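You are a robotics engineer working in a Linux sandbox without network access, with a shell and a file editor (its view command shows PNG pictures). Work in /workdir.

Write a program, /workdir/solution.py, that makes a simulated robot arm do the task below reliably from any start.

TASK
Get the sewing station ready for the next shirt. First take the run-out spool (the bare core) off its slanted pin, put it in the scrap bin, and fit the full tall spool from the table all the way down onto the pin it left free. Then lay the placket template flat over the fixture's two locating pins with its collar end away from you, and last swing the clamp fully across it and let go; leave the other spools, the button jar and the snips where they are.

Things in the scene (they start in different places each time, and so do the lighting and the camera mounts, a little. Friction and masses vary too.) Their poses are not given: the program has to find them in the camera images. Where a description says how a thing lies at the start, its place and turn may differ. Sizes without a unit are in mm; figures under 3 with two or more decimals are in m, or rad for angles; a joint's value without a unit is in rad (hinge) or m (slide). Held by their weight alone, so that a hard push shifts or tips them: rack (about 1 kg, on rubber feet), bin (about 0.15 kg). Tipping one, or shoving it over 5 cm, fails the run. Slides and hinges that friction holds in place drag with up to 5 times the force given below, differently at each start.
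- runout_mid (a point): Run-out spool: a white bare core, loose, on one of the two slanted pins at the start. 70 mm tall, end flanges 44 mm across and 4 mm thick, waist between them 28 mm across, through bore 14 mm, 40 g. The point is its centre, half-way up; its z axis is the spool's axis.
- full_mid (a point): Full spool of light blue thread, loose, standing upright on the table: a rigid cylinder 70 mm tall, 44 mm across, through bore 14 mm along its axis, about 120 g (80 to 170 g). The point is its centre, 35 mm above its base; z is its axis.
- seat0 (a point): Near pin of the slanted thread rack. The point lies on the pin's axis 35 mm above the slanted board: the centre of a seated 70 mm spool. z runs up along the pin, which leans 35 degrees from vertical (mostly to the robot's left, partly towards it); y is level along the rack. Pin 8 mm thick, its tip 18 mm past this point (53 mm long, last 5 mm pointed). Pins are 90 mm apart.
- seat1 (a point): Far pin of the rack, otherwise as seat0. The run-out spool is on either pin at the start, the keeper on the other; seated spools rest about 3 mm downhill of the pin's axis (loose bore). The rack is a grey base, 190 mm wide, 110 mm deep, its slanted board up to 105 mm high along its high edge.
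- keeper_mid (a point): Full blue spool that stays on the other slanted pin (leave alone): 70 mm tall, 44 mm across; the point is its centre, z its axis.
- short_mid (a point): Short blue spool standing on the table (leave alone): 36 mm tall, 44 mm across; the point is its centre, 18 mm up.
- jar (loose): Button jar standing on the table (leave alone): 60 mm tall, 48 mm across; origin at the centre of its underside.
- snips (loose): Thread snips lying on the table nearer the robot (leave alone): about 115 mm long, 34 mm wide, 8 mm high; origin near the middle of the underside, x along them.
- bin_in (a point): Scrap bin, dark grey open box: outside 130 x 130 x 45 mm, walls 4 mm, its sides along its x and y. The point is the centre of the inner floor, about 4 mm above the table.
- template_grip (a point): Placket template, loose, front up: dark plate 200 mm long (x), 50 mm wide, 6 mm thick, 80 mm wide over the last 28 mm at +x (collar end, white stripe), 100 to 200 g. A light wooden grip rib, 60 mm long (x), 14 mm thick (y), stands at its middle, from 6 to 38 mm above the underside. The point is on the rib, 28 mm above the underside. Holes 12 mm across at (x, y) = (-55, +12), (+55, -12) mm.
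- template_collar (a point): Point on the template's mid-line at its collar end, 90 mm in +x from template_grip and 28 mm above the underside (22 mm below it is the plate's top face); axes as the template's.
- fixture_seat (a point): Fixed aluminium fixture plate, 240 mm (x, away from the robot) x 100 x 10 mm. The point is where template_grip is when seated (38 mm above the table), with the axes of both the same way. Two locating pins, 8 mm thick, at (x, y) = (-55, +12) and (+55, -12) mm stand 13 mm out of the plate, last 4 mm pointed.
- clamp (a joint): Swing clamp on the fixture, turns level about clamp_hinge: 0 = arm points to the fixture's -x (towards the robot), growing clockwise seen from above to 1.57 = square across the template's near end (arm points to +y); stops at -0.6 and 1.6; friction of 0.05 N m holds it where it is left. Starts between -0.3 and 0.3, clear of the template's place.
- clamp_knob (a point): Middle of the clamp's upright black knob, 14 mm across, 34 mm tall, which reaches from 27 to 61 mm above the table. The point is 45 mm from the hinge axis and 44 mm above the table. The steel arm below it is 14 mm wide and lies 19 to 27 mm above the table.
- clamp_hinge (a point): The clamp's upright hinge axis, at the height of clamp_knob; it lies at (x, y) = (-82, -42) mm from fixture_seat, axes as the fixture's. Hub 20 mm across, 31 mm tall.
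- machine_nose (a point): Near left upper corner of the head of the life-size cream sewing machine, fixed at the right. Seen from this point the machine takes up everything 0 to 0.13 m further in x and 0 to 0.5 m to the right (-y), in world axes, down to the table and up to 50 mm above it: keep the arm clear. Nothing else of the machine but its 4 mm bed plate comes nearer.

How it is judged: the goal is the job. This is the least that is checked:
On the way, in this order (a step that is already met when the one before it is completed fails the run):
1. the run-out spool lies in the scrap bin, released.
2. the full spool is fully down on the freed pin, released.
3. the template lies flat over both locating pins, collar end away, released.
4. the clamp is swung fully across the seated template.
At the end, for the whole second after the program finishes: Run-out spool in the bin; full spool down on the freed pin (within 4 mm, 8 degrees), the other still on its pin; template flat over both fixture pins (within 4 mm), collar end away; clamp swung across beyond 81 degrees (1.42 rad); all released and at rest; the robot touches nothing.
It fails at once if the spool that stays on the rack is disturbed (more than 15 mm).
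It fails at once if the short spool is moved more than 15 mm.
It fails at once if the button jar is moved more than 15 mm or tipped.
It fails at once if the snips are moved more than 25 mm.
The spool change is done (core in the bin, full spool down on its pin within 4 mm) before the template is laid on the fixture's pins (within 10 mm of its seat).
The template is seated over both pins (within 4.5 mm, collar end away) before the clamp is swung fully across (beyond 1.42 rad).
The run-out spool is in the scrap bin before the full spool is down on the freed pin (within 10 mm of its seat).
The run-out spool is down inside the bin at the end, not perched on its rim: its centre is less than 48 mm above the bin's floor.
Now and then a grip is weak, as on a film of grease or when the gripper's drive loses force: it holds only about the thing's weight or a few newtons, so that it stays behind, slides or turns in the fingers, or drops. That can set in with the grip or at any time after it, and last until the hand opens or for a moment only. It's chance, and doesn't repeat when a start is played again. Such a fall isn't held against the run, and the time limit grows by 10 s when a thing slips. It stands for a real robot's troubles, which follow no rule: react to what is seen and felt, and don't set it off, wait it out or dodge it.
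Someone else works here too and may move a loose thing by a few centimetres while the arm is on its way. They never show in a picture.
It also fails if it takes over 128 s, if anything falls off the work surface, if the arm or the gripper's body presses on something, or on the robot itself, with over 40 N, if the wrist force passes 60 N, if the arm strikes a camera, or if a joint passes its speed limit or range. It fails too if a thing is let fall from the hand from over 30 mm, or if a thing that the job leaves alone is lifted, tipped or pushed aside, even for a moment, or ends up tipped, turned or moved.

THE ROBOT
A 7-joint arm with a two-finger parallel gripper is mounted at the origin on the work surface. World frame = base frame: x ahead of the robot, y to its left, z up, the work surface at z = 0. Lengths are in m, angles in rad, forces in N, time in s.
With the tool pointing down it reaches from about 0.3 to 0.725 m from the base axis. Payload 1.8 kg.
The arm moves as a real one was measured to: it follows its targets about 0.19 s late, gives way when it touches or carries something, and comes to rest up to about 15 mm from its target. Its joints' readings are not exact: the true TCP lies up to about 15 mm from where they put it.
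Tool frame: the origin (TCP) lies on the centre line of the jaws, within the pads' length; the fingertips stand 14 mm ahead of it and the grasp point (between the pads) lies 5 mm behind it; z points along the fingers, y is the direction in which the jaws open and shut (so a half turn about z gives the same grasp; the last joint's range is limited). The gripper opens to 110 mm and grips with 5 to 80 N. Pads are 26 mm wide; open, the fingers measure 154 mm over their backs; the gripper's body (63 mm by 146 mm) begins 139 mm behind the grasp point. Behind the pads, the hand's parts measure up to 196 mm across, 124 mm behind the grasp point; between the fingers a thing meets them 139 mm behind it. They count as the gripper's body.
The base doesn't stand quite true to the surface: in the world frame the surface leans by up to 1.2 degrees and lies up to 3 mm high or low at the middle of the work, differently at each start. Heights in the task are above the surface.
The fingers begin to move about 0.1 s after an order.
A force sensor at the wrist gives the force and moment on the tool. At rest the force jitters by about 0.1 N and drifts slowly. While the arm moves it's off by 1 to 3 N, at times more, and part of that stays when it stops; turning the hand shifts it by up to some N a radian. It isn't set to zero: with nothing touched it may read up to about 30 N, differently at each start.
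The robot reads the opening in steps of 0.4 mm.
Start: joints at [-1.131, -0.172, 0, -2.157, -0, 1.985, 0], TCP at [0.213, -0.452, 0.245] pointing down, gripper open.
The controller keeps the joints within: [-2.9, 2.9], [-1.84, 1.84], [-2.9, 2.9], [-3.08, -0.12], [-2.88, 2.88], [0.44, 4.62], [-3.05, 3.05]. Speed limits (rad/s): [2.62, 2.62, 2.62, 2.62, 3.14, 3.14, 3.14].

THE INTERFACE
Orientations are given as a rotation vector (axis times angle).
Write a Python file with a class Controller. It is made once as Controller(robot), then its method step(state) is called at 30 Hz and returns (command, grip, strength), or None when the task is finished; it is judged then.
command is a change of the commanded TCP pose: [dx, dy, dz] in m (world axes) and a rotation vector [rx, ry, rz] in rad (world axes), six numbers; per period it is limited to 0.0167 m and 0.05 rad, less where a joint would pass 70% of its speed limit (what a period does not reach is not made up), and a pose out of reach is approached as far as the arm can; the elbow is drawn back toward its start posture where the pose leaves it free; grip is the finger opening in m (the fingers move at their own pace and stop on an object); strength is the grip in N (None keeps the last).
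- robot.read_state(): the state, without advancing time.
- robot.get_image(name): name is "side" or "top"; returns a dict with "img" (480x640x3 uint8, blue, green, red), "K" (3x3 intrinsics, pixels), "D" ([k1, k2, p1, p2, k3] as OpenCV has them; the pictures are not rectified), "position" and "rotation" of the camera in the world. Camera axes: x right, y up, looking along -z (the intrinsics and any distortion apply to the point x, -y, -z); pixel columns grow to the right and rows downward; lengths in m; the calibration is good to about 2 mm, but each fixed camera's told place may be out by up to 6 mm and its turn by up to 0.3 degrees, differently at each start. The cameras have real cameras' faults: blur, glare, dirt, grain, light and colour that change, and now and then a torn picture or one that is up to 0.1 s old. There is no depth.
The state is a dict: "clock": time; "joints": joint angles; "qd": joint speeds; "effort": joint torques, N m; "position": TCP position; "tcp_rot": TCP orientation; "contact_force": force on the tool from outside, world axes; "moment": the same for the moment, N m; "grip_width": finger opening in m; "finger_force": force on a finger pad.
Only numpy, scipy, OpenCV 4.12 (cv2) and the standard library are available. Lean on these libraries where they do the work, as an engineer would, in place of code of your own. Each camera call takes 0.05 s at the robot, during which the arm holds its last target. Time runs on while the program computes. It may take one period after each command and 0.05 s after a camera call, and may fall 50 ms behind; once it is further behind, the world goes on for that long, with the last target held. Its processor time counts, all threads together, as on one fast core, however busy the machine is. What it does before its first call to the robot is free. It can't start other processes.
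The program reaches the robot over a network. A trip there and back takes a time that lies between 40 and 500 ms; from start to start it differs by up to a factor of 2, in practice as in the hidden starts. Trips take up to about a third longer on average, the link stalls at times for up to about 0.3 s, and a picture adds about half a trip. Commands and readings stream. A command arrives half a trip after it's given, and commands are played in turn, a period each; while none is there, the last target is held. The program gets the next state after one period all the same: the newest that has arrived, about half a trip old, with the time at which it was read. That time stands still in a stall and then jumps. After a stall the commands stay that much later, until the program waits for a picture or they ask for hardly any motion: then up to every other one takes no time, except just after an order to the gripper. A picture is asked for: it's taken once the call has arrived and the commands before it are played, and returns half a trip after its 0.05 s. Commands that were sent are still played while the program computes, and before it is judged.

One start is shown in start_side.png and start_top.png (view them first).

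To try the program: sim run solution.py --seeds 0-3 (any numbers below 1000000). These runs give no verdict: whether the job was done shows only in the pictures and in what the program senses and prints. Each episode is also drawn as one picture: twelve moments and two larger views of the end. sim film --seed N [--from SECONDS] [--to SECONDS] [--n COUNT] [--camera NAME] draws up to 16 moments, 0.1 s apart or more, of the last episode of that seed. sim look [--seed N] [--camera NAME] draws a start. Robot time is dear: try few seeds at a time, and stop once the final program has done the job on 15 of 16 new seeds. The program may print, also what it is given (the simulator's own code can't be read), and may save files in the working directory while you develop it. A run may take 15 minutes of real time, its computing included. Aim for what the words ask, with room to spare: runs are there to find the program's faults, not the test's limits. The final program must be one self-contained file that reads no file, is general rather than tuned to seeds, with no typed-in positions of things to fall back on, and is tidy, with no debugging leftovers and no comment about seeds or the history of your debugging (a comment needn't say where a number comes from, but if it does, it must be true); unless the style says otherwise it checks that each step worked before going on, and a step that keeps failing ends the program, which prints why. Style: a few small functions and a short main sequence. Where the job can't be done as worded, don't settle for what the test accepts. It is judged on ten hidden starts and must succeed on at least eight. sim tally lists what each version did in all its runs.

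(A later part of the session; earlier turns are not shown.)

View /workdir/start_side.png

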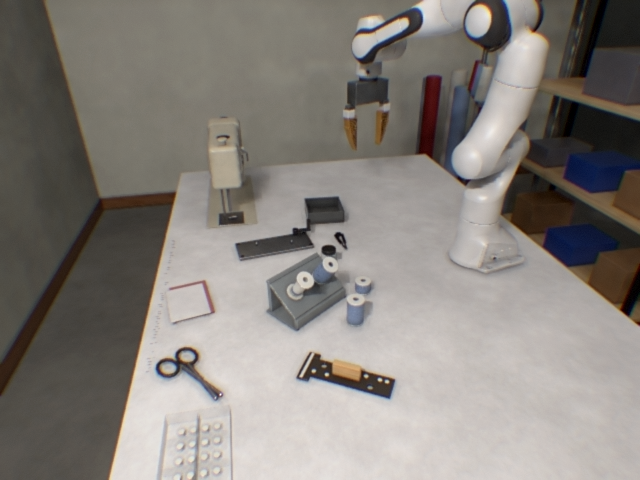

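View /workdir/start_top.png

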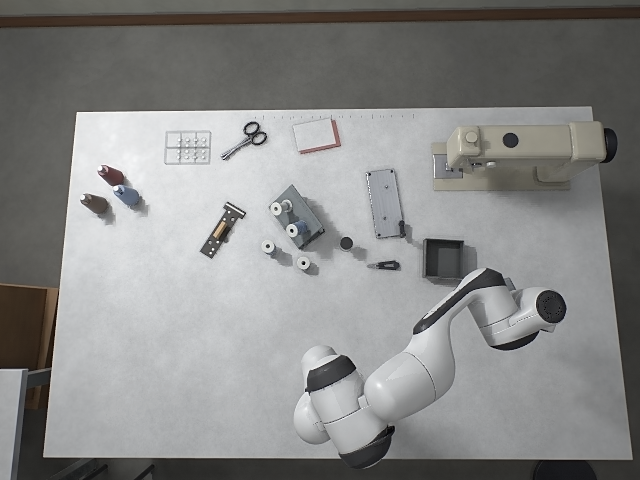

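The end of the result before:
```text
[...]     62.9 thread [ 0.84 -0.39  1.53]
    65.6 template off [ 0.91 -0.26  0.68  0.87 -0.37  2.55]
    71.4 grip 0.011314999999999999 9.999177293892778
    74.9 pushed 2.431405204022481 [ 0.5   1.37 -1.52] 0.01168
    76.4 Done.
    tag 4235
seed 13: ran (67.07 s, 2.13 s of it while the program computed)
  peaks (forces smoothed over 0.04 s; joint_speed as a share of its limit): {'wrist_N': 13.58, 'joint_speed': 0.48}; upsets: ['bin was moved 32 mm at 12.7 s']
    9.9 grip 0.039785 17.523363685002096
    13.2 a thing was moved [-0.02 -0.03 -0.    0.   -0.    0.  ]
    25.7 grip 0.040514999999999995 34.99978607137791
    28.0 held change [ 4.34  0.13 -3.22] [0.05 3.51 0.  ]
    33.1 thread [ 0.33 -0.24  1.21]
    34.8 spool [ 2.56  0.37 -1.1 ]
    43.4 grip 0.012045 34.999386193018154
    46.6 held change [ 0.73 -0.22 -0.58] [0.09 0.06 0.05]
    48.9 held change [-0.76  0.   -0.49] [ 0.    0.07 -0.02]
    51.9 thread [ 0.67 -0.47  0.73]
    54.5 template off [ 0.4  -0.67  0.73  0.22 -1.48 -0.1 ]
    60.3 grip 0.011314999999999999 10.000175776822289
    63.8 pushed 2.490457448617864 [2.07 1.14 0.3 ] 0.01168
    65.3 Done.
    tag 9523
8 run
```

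```bash
cd /workdir; python3 dev/rv.py 6970 8 35; cp pics/P.png pics/P1.png;cp pics/S.png pics/S1.png; python3 dev/rv.py 4235 19 47; python3 -c "
import cv2,numpy as np;cv2.imwrite('pics/S.png',np.vstack([cv2.imread('pics/S1.png'),cv2.imread('pics/S.png')]));cv2.imwrite('pics/P.png',np.vstack([cv2.imread('pics/P1.png')[440:1100],cv2.imread('pics/P.png')[440:1100]]))"; sim film --seed 11 --from 19 --to 30 --n 16
```

View /workdir/pics/P.png

View /workdir/pics/S.png

```text
cpu 1.4153605690000002 0.0006454350000000275 jmax [0.9 0.6 0.8 2.5 0.7 2.3 2.3]
4 17.1 top 
5 17.6 side hand/s 0.52 0.96 [ 0.6 -0.1] | bin/t 0.89 1.00 [0.1 0.1] | bin/s 0.98 1.00 [ 0. -0.] | jar/t 0.97 1.00 [0.2 0.1] | jar/s 0.98 1.00 [0.  0.1] | short/t 0.70 1.00 [-0.  -0.3] | short/s 0.72 1.00 [ 0.3 -0.1] | core/t 0.82 1.00 [0.3 0.9] | core/s 0.85 0.99 [ 0.2 -0.8]
6 22.6 side hand/s 0.76 0.71 [-0.2  0.3]
7 23.1 top hand/t 0.83 0.78 [0.  0.3] | core/s 0.89 0.84 [0.1 0.1] | core/t 0.73 1.00 [0.2 0. ]
8 31.4 side hand/s 0.67 0.89 [-0.4 -0.9] | bin/s 0.98 1.00 [-0.1 -0.1]
cpu 1.7301864570000016 0.0007730159999996822 jmax [0.8 0.7 0.4 2.5 0.6 2.5 2. ]
6 20.9 side hand/s 0.60 0.89 [1.5 0.1] | full/s 0.71 1.00 [ 0.1 -0.1]
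7 28.8 top 
8 29.2 side hand/s 0.53 0.96 [ 0.5 -0.1] | bin/t 0.80 0.94 [-0.2  0.3] | bin/s 0.94 0.87 [-0.2 -0. ] | jar/t 0.99 1.00 [ 0.2 -0. ] | jar/s 0.97 1.00 [0.1 0.1] | short/t 0.97 1.00 [ 0.  -0.1] | short/s 0.77 1.00 [0.1 0. ] | full/t 0.90 1.00 [-0.6 -0.2] | full/s 0.78 1.00 [-0.1 -1. ]
9 32.8 side hand/s 0.61 0.89 [ 0.5 -0.2] | full/s 0.77 1.00 [-0.1 -0.1]
10 39.2 side hand/s 0.73 0.74 [-0.4 -0.3]
11 39.6 top hand/t 0.86 0.73 [0.  0.4] | full/s 0.67 0.69 [ 1.7 -0.2] | full/t 0.90 0.75 [ 1.3 -0.3]
12 40.7 side hand/s 0.67 0.64 [-0.   0.5]
13 41.1 top hand/t 0.85 0.77 [-0.1  0. ] | full/s 0.73 0.62 [-1.  -0.3] | full/t 0.89 0.78 [ 0.2 -0.2] | keeper/s 0.71 0.98 [0.1 0.4] | keeper/t 0.76 1.00 [ 0.3 -0.1]
14 46.5 side hand/s 0.78 0.75 [-0.2  1. ]
15 46.8 top hand/t 0.91 0.82 [-0.1  0.1] | full/s 0.83 0.86 [0.7 2. ] | full/t 0.79 1.00 [-0.1  0.4]
picture: /workdir/pics/part_1_11.png
```

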